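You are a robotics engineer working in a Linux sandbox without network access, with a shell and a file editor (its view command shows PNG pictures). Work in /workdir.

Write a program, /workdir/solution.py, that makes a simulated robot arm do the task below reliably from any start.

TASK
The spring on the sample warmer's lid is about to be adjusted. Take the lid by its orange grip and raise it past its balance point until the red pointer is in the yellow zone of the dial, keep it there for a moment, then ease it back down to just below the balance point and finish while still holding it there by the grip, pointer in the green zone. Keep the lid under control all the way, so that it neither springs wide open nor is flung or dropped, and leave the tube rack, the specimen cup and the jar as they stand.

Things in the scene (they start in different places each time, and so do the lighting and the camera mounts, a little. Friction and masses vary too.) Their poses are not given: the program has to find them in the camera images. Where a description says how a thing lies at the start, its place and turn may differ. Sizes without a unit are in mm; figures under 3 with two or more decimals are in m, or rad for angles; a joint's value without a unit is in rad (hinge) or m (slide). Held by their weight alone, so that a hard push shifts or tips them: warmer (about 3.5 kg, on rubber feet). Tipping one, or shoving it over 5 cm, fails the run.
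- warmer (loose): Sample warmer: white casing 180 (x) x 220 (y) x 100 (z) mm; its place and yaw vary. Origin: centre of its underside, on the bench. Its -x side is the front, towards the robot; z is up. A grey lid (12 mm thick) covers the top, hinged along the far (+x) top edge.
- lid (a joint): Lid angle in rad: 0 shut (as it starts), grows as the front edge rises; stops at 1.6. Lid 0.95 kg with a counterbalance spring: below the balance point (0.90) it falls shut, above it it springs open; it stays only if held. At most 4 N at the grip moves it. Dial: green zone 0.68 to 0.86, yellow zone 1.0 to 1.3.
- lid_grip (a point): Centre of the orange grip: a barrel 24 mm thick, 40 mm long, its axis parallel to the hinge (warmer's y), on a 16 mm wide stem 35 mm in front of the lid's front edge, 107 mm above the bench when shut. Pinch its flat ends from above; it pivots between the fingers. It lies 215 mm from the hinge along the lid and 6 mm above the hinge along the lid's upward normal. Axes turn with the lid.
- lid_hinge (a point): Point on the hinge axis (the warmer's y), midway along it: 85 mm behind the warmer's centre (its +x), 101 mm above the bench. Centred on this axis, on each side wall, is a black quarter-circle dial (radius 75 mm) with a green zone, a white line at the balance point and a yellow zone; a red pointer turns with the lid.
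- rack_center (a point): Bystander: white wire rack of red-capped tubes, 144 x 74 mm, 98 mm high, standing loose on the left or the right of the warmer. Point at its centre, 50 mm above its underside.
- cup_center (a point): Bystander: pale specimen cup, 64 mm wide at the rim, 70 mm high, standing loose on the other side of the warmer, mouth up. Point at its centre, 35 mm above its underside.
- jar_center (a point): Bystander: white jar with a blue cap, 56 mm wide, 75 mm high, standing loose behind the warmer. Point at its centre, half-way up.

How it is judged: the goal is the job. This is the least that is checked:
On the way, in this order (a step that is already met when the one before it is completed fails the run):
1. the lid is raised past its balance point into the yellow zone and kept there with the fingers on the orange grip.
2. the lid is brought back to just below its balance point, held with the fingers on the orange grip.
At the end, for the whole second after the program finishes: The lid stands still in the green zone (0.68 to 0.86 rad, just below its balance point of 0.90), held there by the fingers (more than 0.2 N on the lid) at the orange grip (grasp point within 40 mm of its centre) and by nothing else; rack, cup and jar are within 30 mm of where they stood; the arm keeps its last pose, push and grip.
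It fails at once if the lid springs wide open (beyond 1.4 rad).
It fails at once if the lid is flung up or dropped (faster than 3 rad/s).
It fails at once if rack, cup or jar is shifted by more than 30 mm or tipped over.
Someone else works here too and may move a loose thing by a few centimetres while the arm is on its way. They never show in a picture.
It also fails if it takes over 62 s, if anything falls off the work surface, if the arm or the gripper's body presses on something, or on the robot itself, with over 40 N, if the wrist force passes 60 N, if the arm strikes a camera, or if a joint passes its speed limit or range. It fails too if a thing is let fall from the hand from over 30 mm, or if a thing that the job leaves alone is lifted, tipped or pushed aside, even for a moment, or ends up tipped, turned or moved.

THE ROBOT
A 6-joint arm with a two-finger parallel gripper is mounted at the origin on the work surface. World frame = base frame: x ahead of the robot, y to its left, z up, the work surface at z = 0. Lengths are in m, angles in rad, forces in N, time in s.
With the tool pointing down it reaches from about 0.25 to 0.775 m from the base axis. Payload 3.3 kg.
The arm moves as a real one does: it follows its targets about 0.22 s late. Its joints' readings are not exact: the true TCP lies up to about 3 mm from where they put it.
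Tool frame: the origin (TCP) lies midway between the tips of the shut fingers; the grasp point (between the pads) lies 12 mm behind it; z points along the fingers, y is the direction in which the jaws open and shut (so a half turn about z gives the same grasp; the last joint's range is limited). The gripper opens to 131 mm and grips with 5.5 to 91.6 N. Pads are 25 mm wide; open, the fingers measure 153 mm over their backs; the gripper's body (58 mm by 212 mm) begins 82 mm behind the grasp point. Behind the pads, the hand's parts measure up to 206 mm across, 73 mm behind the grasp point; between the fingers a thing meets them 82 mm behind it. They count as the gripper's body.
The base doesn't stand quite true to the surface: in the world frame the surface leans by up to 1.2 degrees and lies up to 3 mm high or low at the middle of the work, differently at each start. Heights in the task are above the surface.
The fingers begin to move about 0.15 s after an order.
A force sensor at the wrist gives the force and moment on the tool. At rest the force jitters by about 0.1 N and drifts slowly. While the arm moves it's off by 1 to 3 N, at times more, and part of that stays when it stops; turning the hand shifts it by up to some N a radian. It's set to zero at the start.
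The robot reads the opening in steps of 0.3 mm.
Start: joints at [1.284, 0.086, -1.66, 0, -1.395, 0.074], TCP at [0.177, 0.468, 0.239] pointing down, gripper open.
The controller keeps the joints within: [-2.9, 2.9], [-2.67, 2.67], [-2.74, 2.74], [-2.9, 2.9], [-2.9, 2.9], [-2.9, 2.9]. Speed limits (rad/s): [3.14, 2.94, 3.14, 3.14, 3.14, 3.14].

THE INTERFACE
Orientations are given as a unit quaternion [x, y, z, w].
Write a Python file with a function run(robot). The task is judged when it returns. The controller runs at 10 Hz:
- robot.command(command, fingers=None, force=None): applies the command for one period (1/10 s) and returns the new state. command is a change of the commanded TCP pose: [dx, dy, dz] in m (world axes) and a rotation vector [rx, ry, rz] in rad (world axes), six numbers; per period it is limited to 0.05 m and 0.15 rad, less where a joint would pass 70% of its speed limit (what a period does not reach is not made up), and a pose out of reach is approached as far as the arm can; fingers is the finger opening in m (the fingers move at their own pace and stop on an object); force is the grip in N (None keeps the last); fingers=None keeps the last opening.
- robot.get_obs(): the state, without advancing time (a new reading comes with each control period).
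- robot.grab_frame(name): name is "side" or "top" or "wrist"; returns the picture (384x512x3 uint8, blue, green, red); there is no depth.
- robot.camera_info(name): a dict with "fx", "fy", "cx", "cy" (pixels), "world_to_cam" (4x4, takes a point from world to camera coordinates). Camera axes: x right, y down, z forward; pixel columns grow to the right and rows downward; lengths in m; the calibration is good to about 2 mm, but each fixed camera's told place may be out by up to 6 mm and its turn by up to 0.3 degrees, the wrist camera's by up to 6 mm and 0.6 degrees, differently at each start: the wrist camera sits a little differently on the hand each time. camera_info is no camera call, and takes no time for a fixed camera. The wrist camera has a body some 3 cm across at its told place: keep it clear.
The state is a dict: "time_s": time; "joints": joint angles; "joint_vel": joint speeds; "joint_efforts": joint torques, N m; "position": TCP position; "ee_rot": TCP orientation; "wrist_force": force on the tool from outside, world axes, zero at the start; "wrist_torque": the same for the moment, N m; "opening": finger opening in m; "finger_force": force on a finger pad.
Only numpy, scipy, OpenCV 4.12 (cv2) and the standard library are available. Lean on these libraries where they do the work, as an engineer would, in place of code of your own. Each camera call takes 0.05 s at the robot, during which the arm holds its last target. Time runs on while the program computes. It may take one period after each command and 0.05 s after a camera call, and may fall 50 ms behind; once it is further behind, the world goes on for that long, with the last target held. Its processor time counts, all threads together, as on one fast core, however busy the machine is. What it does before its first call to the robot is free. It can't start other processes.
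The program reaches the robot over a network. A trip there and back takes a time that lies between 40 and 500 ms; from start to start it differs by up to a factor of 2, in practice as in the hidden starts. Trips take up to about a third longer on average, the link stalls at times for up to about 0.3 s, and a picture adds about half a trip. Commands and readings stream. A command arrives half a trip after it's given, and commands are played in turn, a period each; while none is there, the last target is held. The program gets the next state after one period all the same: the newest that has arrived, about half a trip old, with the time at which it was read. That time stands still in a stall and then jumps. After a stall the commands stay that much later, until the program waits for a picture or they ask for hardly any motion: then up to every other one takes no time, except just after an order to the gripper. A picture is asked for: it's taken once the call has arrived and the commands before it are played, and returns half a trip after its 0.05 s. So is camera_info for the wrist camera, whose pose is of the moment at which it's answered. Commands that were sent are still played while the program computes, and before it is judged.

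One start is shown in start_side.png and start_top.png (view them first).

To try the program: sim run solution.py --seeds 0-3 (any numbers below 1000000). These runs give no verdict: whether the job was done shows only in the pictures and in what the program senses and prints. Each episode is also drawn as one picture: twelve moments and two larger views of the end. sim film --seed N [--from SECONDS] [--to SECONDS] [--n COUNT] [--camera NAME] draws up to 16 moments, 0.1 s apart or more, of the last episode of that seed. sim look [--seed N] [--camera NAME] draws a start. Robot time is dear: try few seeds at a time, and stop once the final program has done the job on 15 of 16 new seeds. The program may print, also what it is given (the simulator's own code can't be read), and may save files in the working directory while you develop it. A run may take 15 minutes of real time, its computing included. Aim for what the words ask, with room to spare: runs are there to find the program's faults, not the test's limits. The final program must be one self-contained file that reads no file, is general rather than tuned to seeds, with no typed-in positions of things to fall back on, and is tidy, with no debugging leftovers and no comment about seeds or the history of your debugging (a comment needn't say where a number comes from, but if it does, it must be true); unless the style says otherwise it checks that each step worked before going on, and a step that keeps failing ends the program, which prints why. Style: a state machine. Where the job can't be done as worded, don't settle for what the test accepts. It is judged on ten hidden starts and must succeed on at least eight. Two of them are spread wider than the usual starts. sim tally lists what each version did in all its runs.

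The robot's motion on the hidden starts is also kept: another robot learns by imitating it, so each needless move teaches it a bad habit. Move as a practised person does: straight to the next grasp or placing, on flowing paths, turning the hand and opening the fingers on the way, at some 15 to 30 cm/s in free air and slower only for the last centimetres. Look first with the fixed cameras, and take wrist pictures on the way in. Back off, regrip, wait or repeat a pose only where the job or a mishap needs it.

View /workdir/start_side.png

View /workdir/start_top.png

```bash
cd /workdir; ls -la; sim --help; sim run --help; sim look --help; sim film --help; nproc; python3 -V
```

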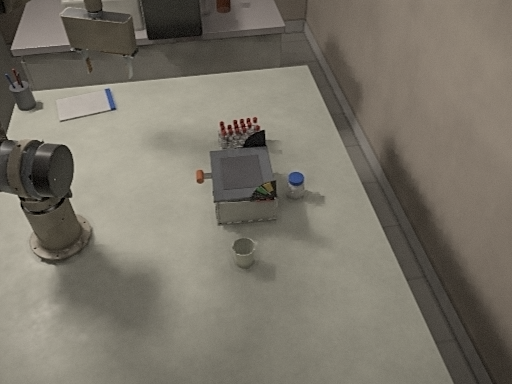

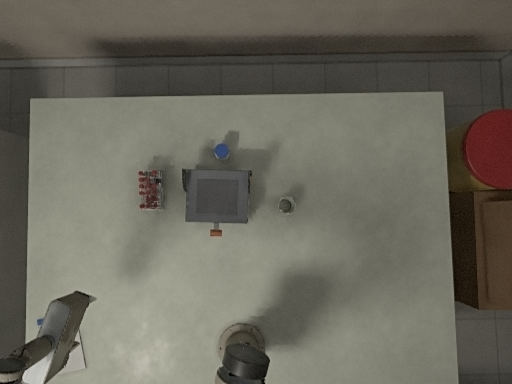

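```text
total 480
drwxr-xr-x  3 agent agent   4096 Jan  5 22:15 .
drwxr-xr-x 23 root  root    4096 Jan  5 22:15 ..
drwxr-xr-x  2 agent agent   4096 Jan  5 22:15 pics
-rw-r--r--  1 agent agent 247698 Jan  1  1970 start_side.png
-rw-r--r--  1 agent agent 227206 Jan  1  1970 start_top.png
usage: sim [-h] {run,look,film,tally} ...

positional arguments:
  {run,look,film,tally}

options:
  -h, --help            show this help message and exit
usage: sim run [-h] [--seeds SEEDS] [--film] program

positional arguments:
  program

options:
  -h, --help     show this help message and exit
  --seeds SEEDS
  --film
usage: sim look [-h] [--seed SEED] [--camera CAMERA]

options:
  -h, --help       show this help message and exit
  --seed SEED
  --camera CAMERA
usage: sim film [-h] [--seed SEED] [--from START] [--to STOP] [--n N]
                [--camera CAMERA]

options:
  -h, --help       show this help message and exit
  --seed SEED
  --from START
  --to STOP
  --n N
  --camera CAMERA
4
Python 3.13.15
```

```bash
cd /workdir; mkdir -p d; cat > probe.py <<'E'
import numpy as np, cv2, pickle, time
def run(robot):
    o=robot.get_obs(); d={'obs':o}
    for n in ['top','side','wrist']:
        d[n]=(robot.grab_frame(n),robot.camera_info(n))
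        print(n,robot.get_obs()['time_s'],d[n][1])
    print(o)
    pickle.dump(d,open('d/p%d.pkl'%time.time_ns(),'wb'))
E
sim run probe.py --seeds 0; for s in 1 2 3; do sim look --seed $s; done; sim look --seed 0 --camera wrist; ls -la pics d
```

```text
seed 0: ran (2.54 s)
  peaks (forces smoothed over 0.04 s; joint_speed as a share of its limit): {'wrist_N': 0.03, 'joint_speed': 0.0}
  printed:
    top 0.2417 {'fx': 350.2397927646033, 'fy': 350.2397927646033, 'cx': 249.6315921101996, 'cy': 191.81183377097332, 'world_to_cam': array([[-0.00735541, -0.99992998, -0.00926968, -0.04011719],
           [-0.99718142,  0.00802674, -0.07459757,  0.58494035],
           [ 0.07466675,  0.00869485, -0.99717064,  1.29094418],
           [ 0.        ,  0.        ,  0.        ,  1.        ]])}
    side 0.575 {'fx': 472.41935576427045, 'fy': 472.41935576427045, 'cx': 257.96588701302056, 'cy': 196.3277935997262, 'world_to_cam': array([[ 0.98737201, -0.15839832,  0.00254509, -0.57906429],
           [-0.11488595, -0.72701561, -0.6769413 ,  0.09690021],
           [ 0.10907669,  0.6681005 , -0.73603261,  1.39716512],
           [ 0.        ,  0.        ,  0.        ,  1.        ]])}
    wrist 1.125 {'fx': 390.96871824234154, 'fy': 390.96871824234154, 'cx': 262.2718672105648, 'cy': 191.06319629934245, 'world_to_cam': array([[ 9.35586437e-01, -3.53097737e-01,  8.68902762e-05,
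            -1.96491957e-03],
           [-3.40545645e-01, -9.02262666e-01,  2.64482032e-01,
             4.45445091e-01],
           [-9.33096093e-02, -2.47475392e-01, -9.64390609e-01,
             5.59086127e-01],
           [ 0.00000000e+00,  0.00000000e+00,  0.00000000e+00,
             1.00000000e+00]])}
    {'time_s': 0.0, 'joints': array([ 1.28399012e+00,  8.64925214e-02, -1.66077053e+00,  1.16137385e-04,
           -1.39519684e+00,  7.39718029e-02]), 'joint_vel': array([ 0.00081974, -0.00054398, -0.00162462, -0.00057224, -0.00180861,
           -0.00015058]), 'joint_efforts': array([-3.23814952e-02, -2.24315127e+01,  1.90464655e+01, -9.75074448e-01,
           -2.51847083e-02,  4.99596477e-03]), 'position': array([0.17640625, 0.46760266, 0.23808412]), 'ee_rot': array([ 8.22502595e-01,  5.68761189e-01, -3.73354808e-04,  2.27824019e-04]), 'wrist_force': array([0., 0., 0.]), 'wrist_torque': array([-8.00901081e-05, -1.12689341e-03,  6.81669542e-04]), 'finger_force': 0.0, 'opening': 0.13113}
1 run
picture: /workdir/pics/look_1.png
picture: /workdir/pics/look_2.png
picture: /workdir/pics/look_3.png
picture: /workdir/pics/look_4.png
d:
total 1740
drwxr-xr-x 2 agent agent    4096 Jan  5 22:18 .
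drwxr-xr-x 4 agent agent    4096 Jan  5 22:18 ..
-rw-r--r-- 1 agent agent 1771071 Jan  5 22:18 p1799187483871472677.pkl

pics:
total 984
drwxr-xr-x 2 agent agent   4096 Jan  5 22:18 .
drwxr-xr-x 4 agent agent   4096 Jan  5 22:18 ..
-rw-r--r-- 1 agent agent 249793 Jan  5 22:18 look_1.png
-rw-r--r-- 1 agent agent 250067 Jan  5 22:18 look_2.png
-rw-r--r-- 1 agent agent 248368 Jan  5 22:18 look_3.png
-rw-r--r-- 1 agent agent 243574 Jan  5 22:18 look_4.png
```

```bash
cd /workdir; sed -i '/print/d' probe.py; sim run probe.py --seeds 1-11 | grep seed; cat > mont.py <<'E'
import pickle,glob,cv2,numpy as np
D=[pickle.load(open(f,'rb')) for f in sorted(glob.glob('d/p*.pkl'))]
for n in ['top','side']:
    cv2.imwrite(f'pics/m_{n}.png',np.vstack([np.hstack([d[n][0] for d in D[i:i+4]]) for i in (0,4,8)]))
from scipy.spatial.transform import Rotation as R
np.set_printoptions(precision=4,suppress=True)
for d in D:
    o=d['obs'];T=np.eye(4);T[:3,:3]=R.from_quat(o['ee_rot']).as_matrix();T[:3,3]=o['position']
    print(o['joints'],[np.linalg.inv(d[n][1]['world_to_cam'])[:3,3] for n in ['top','side']])
print(np.linalg.inv(d['wrist'][1]['world_to_cam']@T))
E
python3 mont.py
```

View /workdir/pics/m_top.png

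View /workdir/pics/m_side.png

View /workdir/pics/look_4.png

```text
seed 1: ran (2.77 s)
seed 2: ran (2.76 s)
seed 3: ran (2.78 s)
seed 4: ran (2.92 s)
seed 5: ran (2.56 s)
seed 6: ran (2.98 s)
seed 7: ran (2.38 s)
seed 8: ran (2.68 s)
seed 9: ran (2.28 s)
seed 10: ran (2.83 s)
seed 11: ran (2.78 s)
[ 1.284   0.0865 -1.6608  0.0001 -1.3952  0.074 ] [array([ 0.4866, -0.056 ,  1.3306]), array([ 0.4305, -0.9547,  1.0954])]
[ 1.284   0.0865 -1.6608  0.0001 -1.3952  0.074 ] [array([ 0.4662, -0.0383,  1.3511]), array([ 0.3878, -0.9249,  1.0927])]
[ 1.284   0.0865 -1.6608  0.0001 -1.3952  0.074 ] [array([ 0.491 , -0.0292,  1.3505]), array([ 0.4482, -0.9269,  1.1204])]
[ 1.284   0.0865 -1.6608  0.0001 -1.3952  0.074 ] [array([ 0.4753, -0.0325,  1.3536]), array([ 0.422 , -0.9399,  1.1255])]
[ 1.284   0.0865 -1.6608  0.0001 -1.3952  0.074 ] [array([ 0.4856, -0.039 ,  1.3566]), array([ 0.4587, -0.9513,  1.1395])]
[ 1.284   0.0865 -1.6608  0.0001 -1.3952  0.074 ] [array([ 0.4791, -0.0418,  1.3394]), array([ 0.4131, -0.9506,  1.1063])]
[ 1.284   0.0865 -1.6608  0.0001 -1.3952  0.074 ] [array([ 0.4529, -0.0617,  1.3332]), array([ 0.4012, -0.9649,  1.1082])]
[ 1.284   0.0865 -1.6608  0.0001 -1.3952  0.074 ] [array([ 0.5249, -0.0495,  1.3457]), array([ 0.4462, -0.9458,  1.1173])]
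[ 1.284   0.0865 -1.6608  0.0001 -1.3952  0.074 ] [array([ 0.51  , -0.0199,  1.3451]), array([ 0.4527, -0.9389,  1.1436])]
[ 1.284   0.0865 -1.6608  0.0001 -1.3952  0.074 ] [array([ 0.4972, -0.0217,  1.3541]), array([ 0.4584, -0.9179,  1.1328])]
[ 1.284   0.0865 -1.6608  0.0001 -1.3952  0.074 ] [array([ 0.465 , -0.0299,  1.3562]), array([ 0.428 , -0.937 ,  1.1476])]
[ 1.284   0.0865 -1.6608  0.0001 -1.3952  0.074 ] [array([ 0.5239, -0.0507,  1.3616]), array([ 0.4627, -0.9323,  1.1382])]
[[-0.0001 -0.9646 -0.2636  0.0775]
 [ 1.     -0.0001  0.0001  0.002 ]
 [-0.0001 -0.2636  0.9646 -0.1834]
 [ 0.      0.      0.      1.    ]]
```

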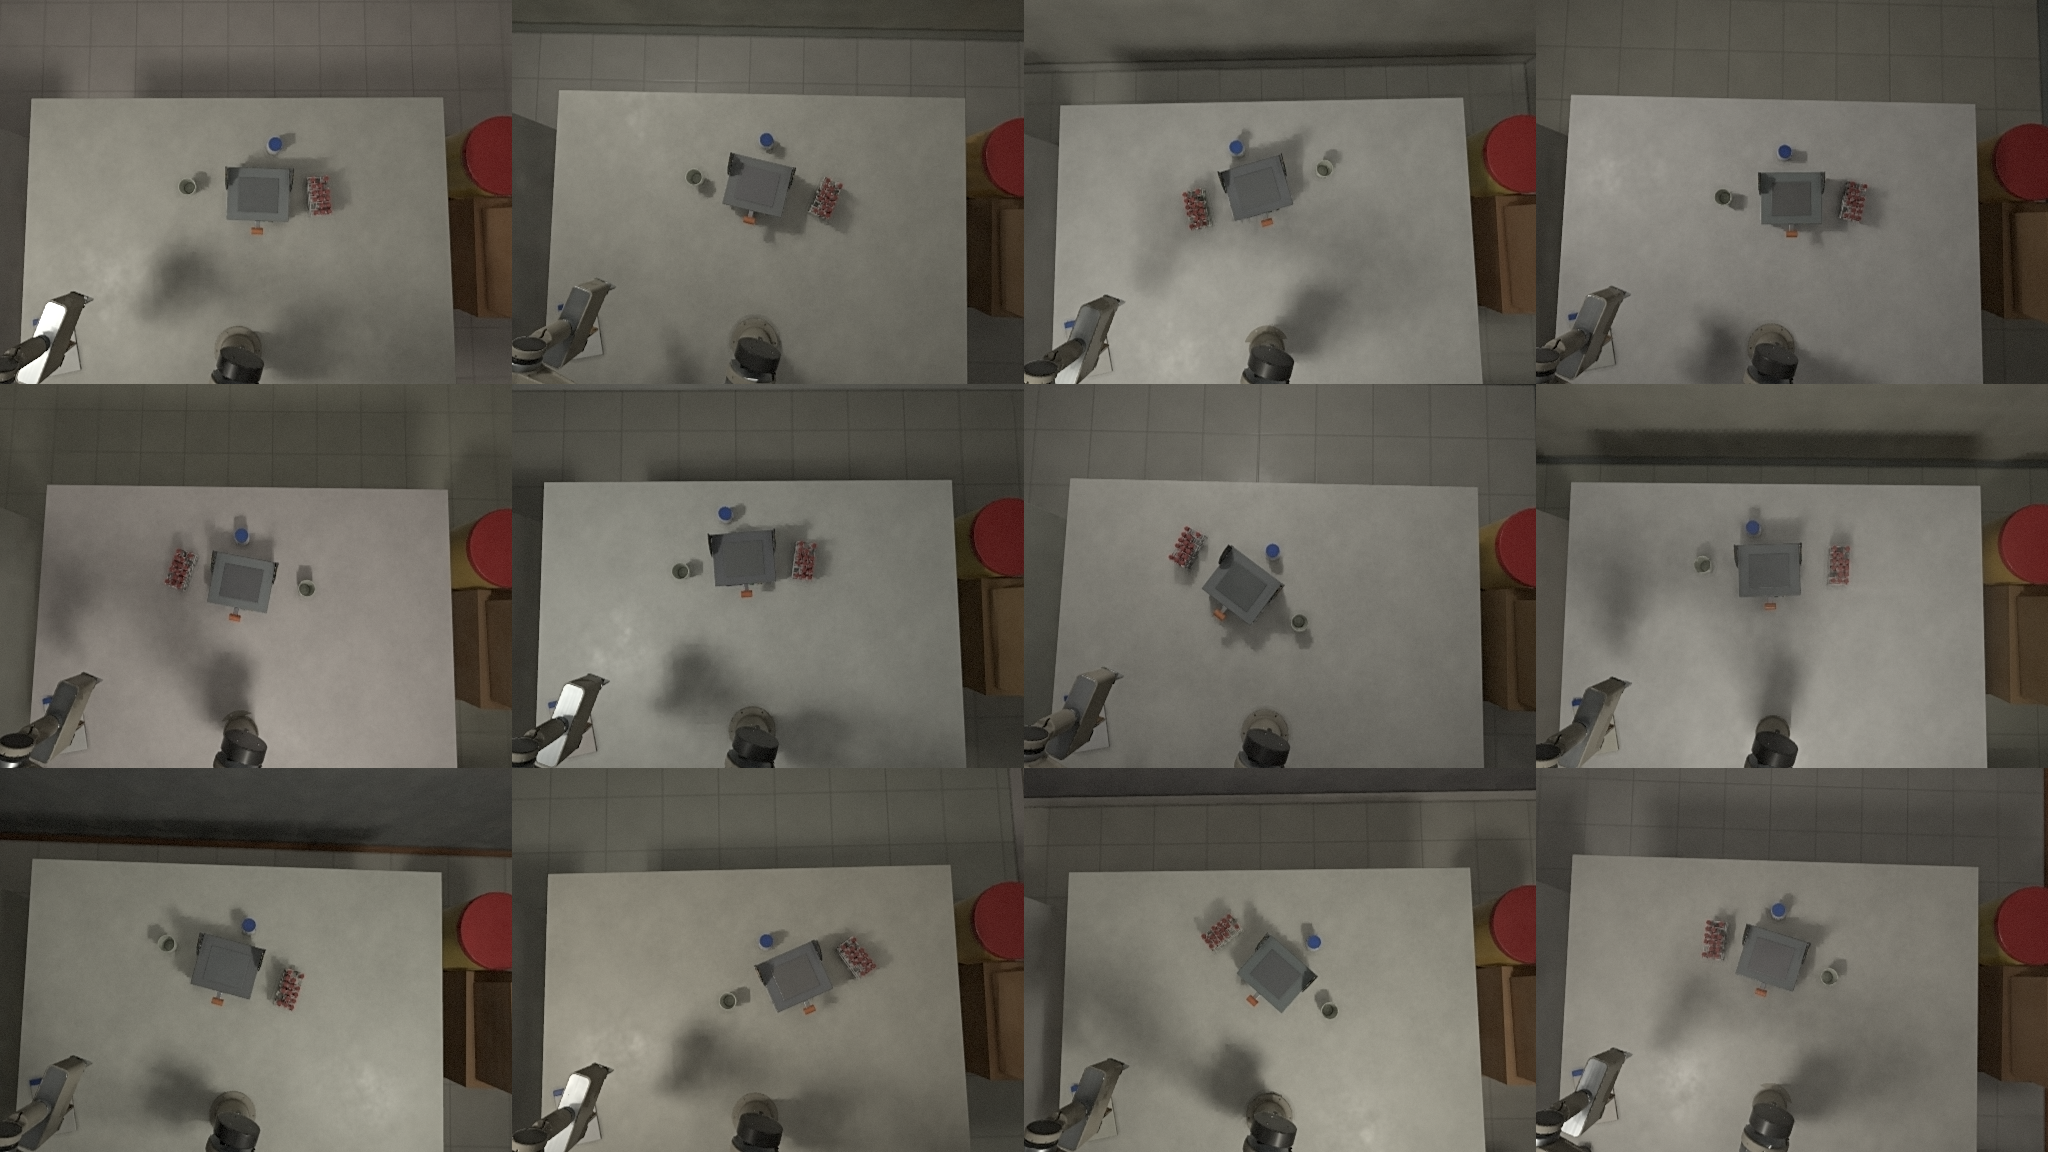

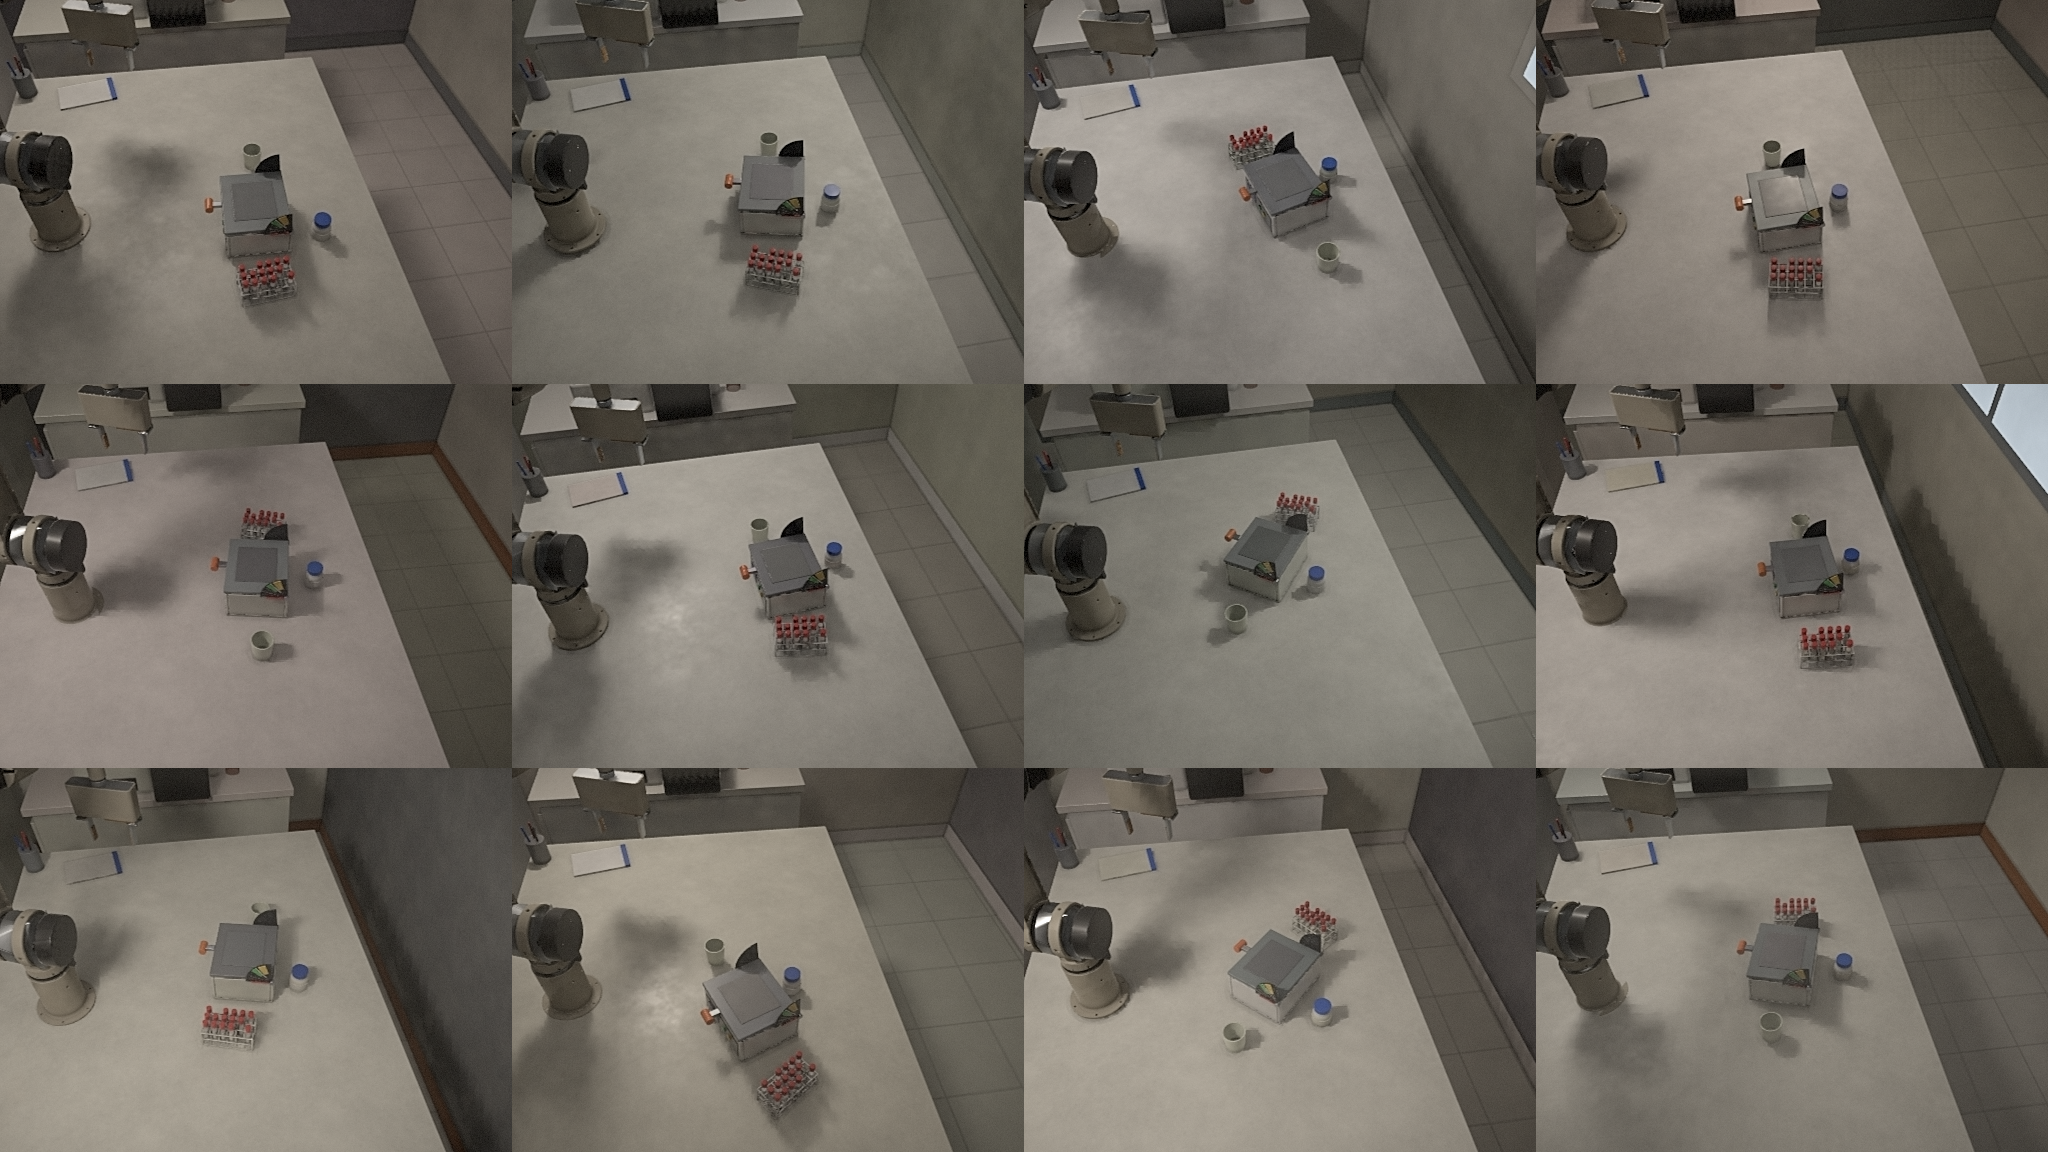

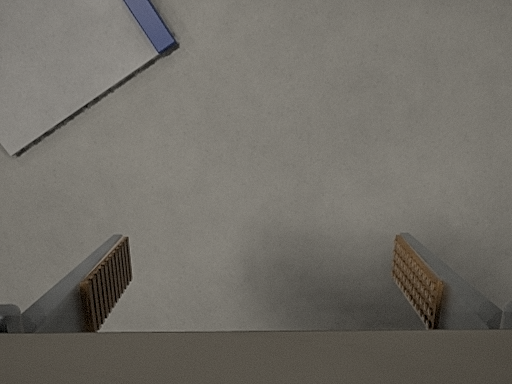

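```bash
cd /workdir; cat > z.py <<'E'
import pickle,glob,cv2,numpy as np
D=[pickle.load(open(f,'rb')) for f in sorted(glob.glob('d/p*.pkl'))]
rows=[]
for n in ['top','side']:
    r=[]
    for i in (0,3,6,9):
        im,c=D[i][n]; p=c['world_to_cam']@[.57,-.03 if i!=9 else -.14,.1,1]; u=int(p[0]/p[2]*c['fx']+c['cx']);v=int(p[1]/p[2]*c['fx']+c['cy'])
        r.append(cv2.resize(im[v-64:v+64,u-64:u+64],None,fx=4,fy=4,interpolation=cv2.INTER_CUBIC))
    rows.append(np.hstack(r))
cv2.imwrite('pics/z.png',np.vstack(rows))
for d in D:
  for n in ['top','side']:
    h=cv2.cvtColor(d[n][0],cv2.COLOR_BGR2HSV); m=cv2.inRange(h,(5,110,80),(20,255,255))
    k,l,s,c=cv2.connectedComponentsWithStats(m)
    print(n,[(c[j].round().tolist(),int(s[j,4]),np.median(h[l==j],0).tolist()) for j in range(1,k) if s[j,4]>20])
E
python3 z.py
```

View /workdir/pics/z.png

```text
top [([485.0, 192.0], 39, [14.0, 140.0, 87.0]), ([502.0, 240.0], 1375, [14.0, 119.0, 86.0]), ([257.0, 231.0], 60, [12.0, 128.5, 126.5])]
side [([209.0, 205.0], 61, [11.0, 137.0, 120.0]), ([283.0, 220.0], 23, [19.0, 123.0, 86.0])]
top [([461.0, 139.0], 45, [19.0, 121.0, 87.0]), ([237.0, 220.0], 50, [11.0, 128.5, 117.0])]
side [([216.0, 179.0], 50, [10.0, 120.5, 133.0])]
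top [([476.0, 184.0], 144, [14.0, 141.0, 93.0]), ([479.0, 254.0], 598, [14.0, 120.0, 83.0]), ([501.0, 253.0], 1701, [15.0, 115.0, 82.0]), ([243.0, 222.0], 49, [11.0, 127.0, 121.0])]
side [([220.0, 193.0], 75, [10.0, 126.0, 123.0])]
top [([255.0, 234.0], 48, [11.0, 130.0, 106.0])]
side [([202.0, 202.0], 64, [10.0, 136.5, 116.5])]
top [([467.0, 190.0], 814, [20.0, 142.0, 89.0]), ([482.0, 211.0], 49, [15.0, 113.0, 82.0]), ([234.0, 233.0], 48, [10.0, 127.0, 125.0]), ([482.0, 256.0], 28, [15.0, 112.5, 82.0]), ([483.0, 281.0], 100, [15.0, 112.0, 83.0]), ([486.0, 312.0], 76, [15.0, 111.0, 83.0])]
side [([214.0, 179.0], 69, [9.0, 135.0, 120.0])]
top [([234.0, 210.0], 55, [10.0, 131.0, 111.0])]
side [([232.0, 188.0], 69, [9.0, 133.0, 119.0])]
top [([468.0, 149.0], 298, [20.0, 134.0, 92.0]), ([195.0, 231.0], 50, [11.0, 124.0, 113.5])]
side [([206.0, 150.0], 47, [11.0, 116.0, 116.0])]
top [([464.0, 184.0], 866, [19.0, 133.0, 92.0]), ([477.0, 210.0], 40, [16.0, 112.0, 81.0]), ([477.0, 274.0], 102, [16.0, 112.0, 83.0]), ([478.0, 304.0], 54, [16.0, 112.0, 84.0])]
side [([226.0, 184.0], 71, [11.0, 141.0, 113.0])]
top [([471.0, 194.0], 121, [18.0, 135.0, 91.0]), ([470.0, 222.0], 85, [15.0, 112.0, 89.0]), ([217.0, 233.0], 51, [12.0, 128.0, 118.0]), ([473.0, 311.0], 69, [15.0, 112.0, 94.0])]
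side [([203.0, 179.0], 60, [11.0, 124.5, 142.5])]
top [([500.0, 228.0], 126, [15.5, 113.0, 81.0]), ([297.0, 241.0], 59, [11.0, 133.0, 117.0])]
side [([194.0, 248.0], 93, [10.0, 125.0, 132.0])]
top [([467.0, 184.0], 739, [20.0, 143.0, 91.0]), ([486.0, 260.0], 659, [15.0, 113.0, 102.0]), ([228.0, 232.0], 56, [10.0, 131.5, 121.0])]
side [([216.0, 177.0], 59, [9.0, 119.0, 145.0])]
top [([473.0, 189.0], 82, [16.0, 135.0, 90.0]), ([225.0, 224.0], 32, [10.0, 116.0, 122.0])]
side [([487.0, 121.0], 385, [12.0, 124.0, 82.0]), ([206.0, 178.0], 40, [9.5, 115.5, 120.5])]
```

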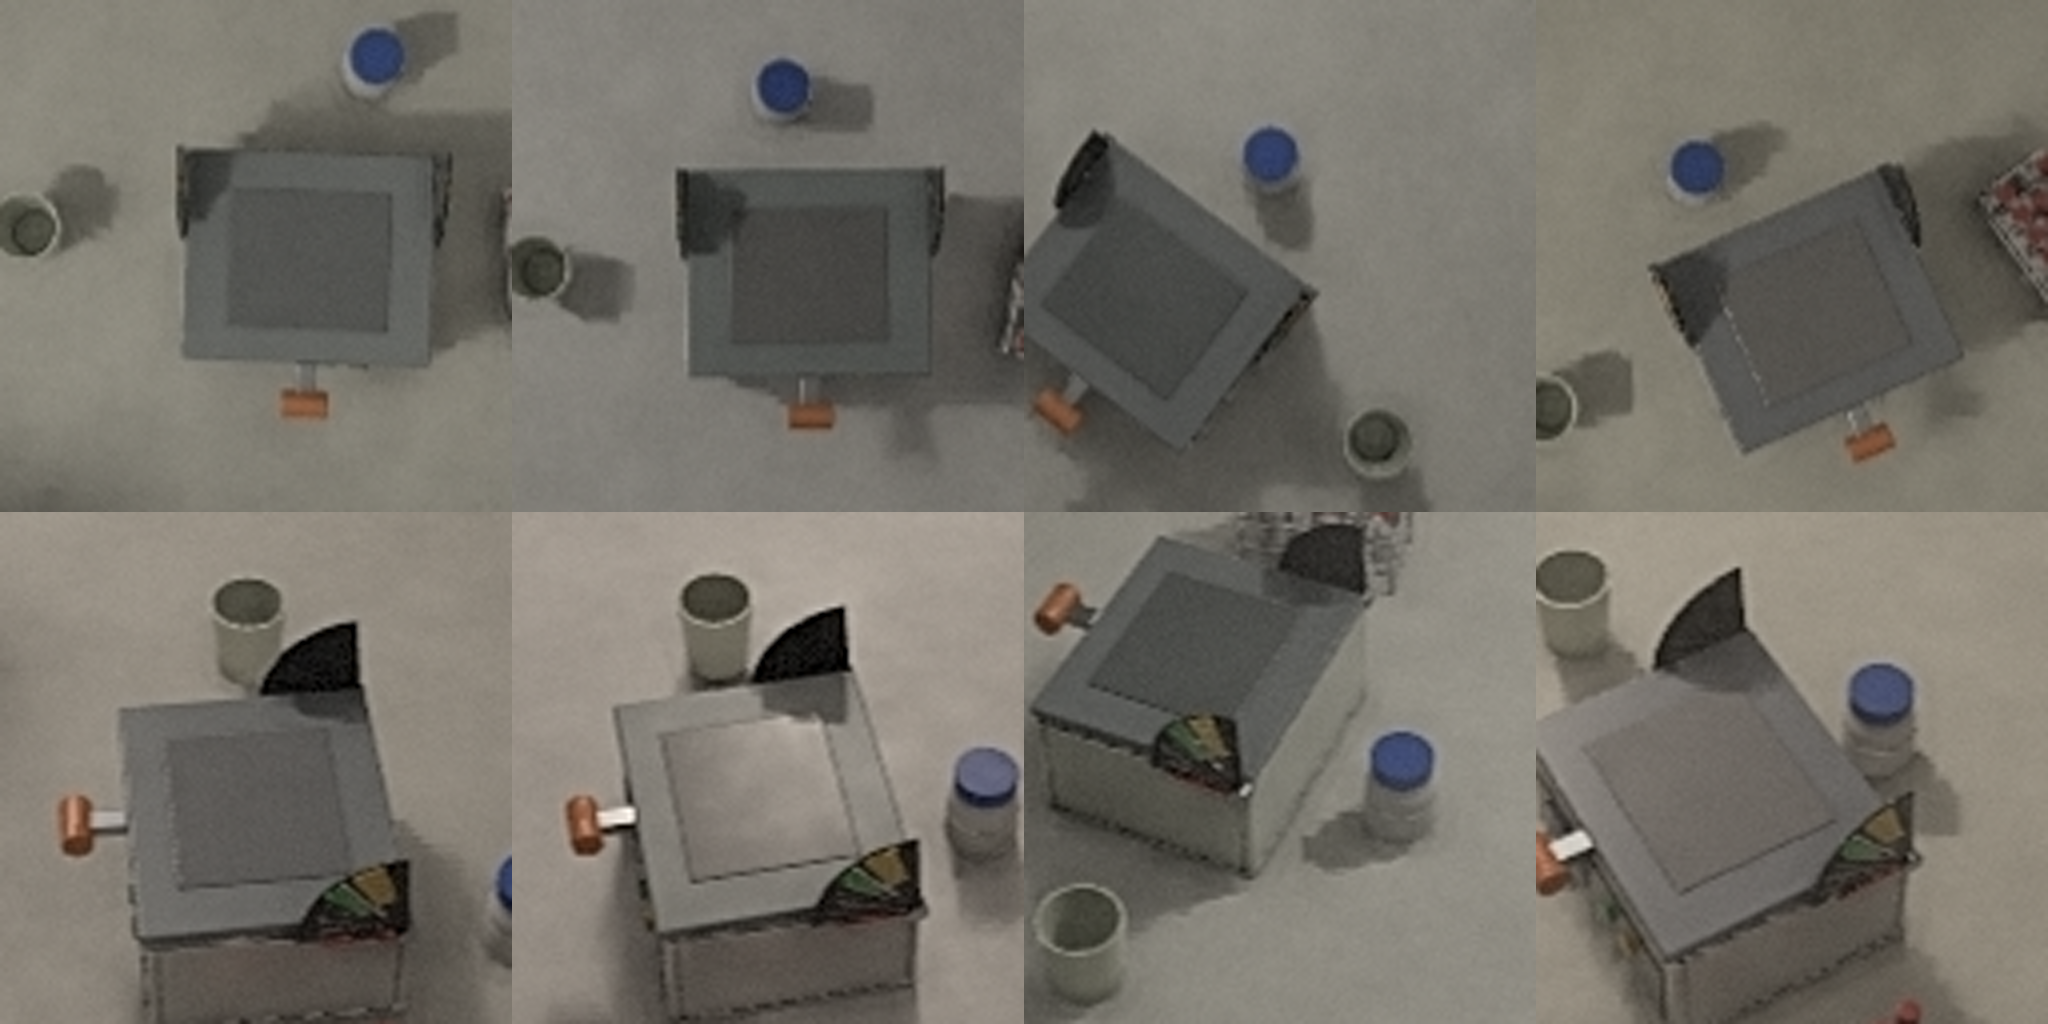

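```bash
cd /workdir; cat > m.py <<'E'
import pickle,glob,cv2,numpy as np
from scipy.spatial.transform import Rotation as R
from scipy.ndimage import map_coordinates as mc
np.set_printoptions(precision=4,suppress=True,linewidth=200)
D=[pickle.load(open(f,'rb')) for f in sorted(glob.glob('d/p*.pkl'))]
for d in D:
    o=d['obs'];T=np.eye(4);T[:3,:3]=R.from_quat(o['ee_rot']).as_matrix();T[:3,3]=o['position']
    im,c=d['wrist'];H=np.linalg.inv(c['world_to_cam']@T)
    h=cv2.cvtColor(cv2.GaussianBlur(im,(0,0),1),cv2.COLOR_BGR2HSV); m=cv2.inRange(h,(5,70,20),(22,255,255))
    k,l,s,cc=cv2.connectedComponentsWithStats(m)
    print(H[:3,3],R.from_matrix(H[:3,:3]).as_euler('xyz',True),np.array([c['fx'],c['cx'],c['cy']]).round(1),[(cc[j].round(1).tolist(),int(s[j,4]),np.median(h[l==j],0).tolist()) for j in range(1,k) if s[j,4]>200])
cv2.imwrite('pics/m_w.png',np.vstack([np.hstack([d['wrist'][0] for d in D[i:i+4]]) for i in (0,4,8)]))
E
python3 m.py
```

View /workdir/pics/m_w.png

```text
[ 0.0775  0.002  -0.1833] [-15.2861   0.0078  90.0047] [391.  262.3 191.1] [([418.4, 282.3], 2573, [16.0, 108.0, 83.0]), ([103.7, 286.8], 2705, [15.0, 94.0, 47.0])]
[ 0.0775  0.002  -0.1834] [-15.2855   0.0076  90.0042] [391.  262.3 191.1] [([98.8, 278.4], 2914, [16.0, 114.0, 89.0]), ([416.4, 275.7], 1746, [15.0, 96.0, 46.0])]
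[ 0.0775  0.002  -0.1834] [-15.2847   0.007   90.0036] [391.  262.3 191.1] []
[ 0.0775  0.002  -0.1834] [-15.2843   0.0076  90.0039] [391.  262.3 191.1] [([104.9, 283.8], 2665, [15.0, 101.0, 82.0]), ([417.1, 285.6], 1634, [15.0, 96.0, 53.0])]
[ 0.0775  0.002  -0.1834] [-15.285    0.0082  90.004 ] [391.  262.3 191.1] [([411.6, 267.4], 1803, [14.0, 89.0, 74.0]), ([94.0, 270.4], 593, [13.0, 85.0, 42.0])]
[ 0.0775  0.002  -0.1834] [-15.2859   0.0065  90.0054] [391.  262.3 191.1] [([104.7, 262.5], 1825, [15.0, 87.0, 48.0]), ([415.3, 261.5], 2274, [16.0, 106.0, 80.0])]
[ 0.0775  0.002  -0.1834] [-15.2847   0.0061  90.0043] [391.  262.3 191.1] [([411.3, 272.8], 1004, [16.0, 87.0, 37.0]), ([97.4, 277.5], 2709, [16.0, 106.0, 72.0])]
[ 0.0775  0.002  -0.1834] [-15.2845   0.0072  90.0022] [391.  262.3 191.1] [([422.0, 281.0], 2535, [14.0, 97.0, 64.0]), ([99.8, 273.3], 1012, [14.0, 85.0, 45.0])]
[ 0.0775  0.002  -0.1834] [-15.2845   0.008   90.0027] [391.  262.3 191.1] [([96.3, 279.3], 2609, [16.0, 87.0, 48.0]), ([411.9, 282.9], 2264, [16.0, 99.0, 53.0])]
[ 0.0775  0.002  -0.1834] [-15.2858   0.009   90.0041] [391.  262.3 191.1] [([102.8, 281.4], 2195, [16.0, 90.0, 48.0]), ([421.7, 276.8], 2644, [16.0, 101.0, 86.0])]
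[ 0.0775  0.002  -0.1834] [-15.2844   0.0057  90.0041] [391.  262.3 191.1] [([109.9, 282.2], 2058, [15.0, 85.0, 50.0]), ([418.3, 285.5], 1675, [15.0, 91.0, 53.0])]
[ 0.0775  0.002  -0.1834] [-15.2843   0.0081  90.0044] [391.  262.3 191.1] [([400.9, 276.9], 1664, [15.0, 90.0, 60.0]), ([97.2, 278.0], 2139, [15.0, 85.0, 54.0])]
```

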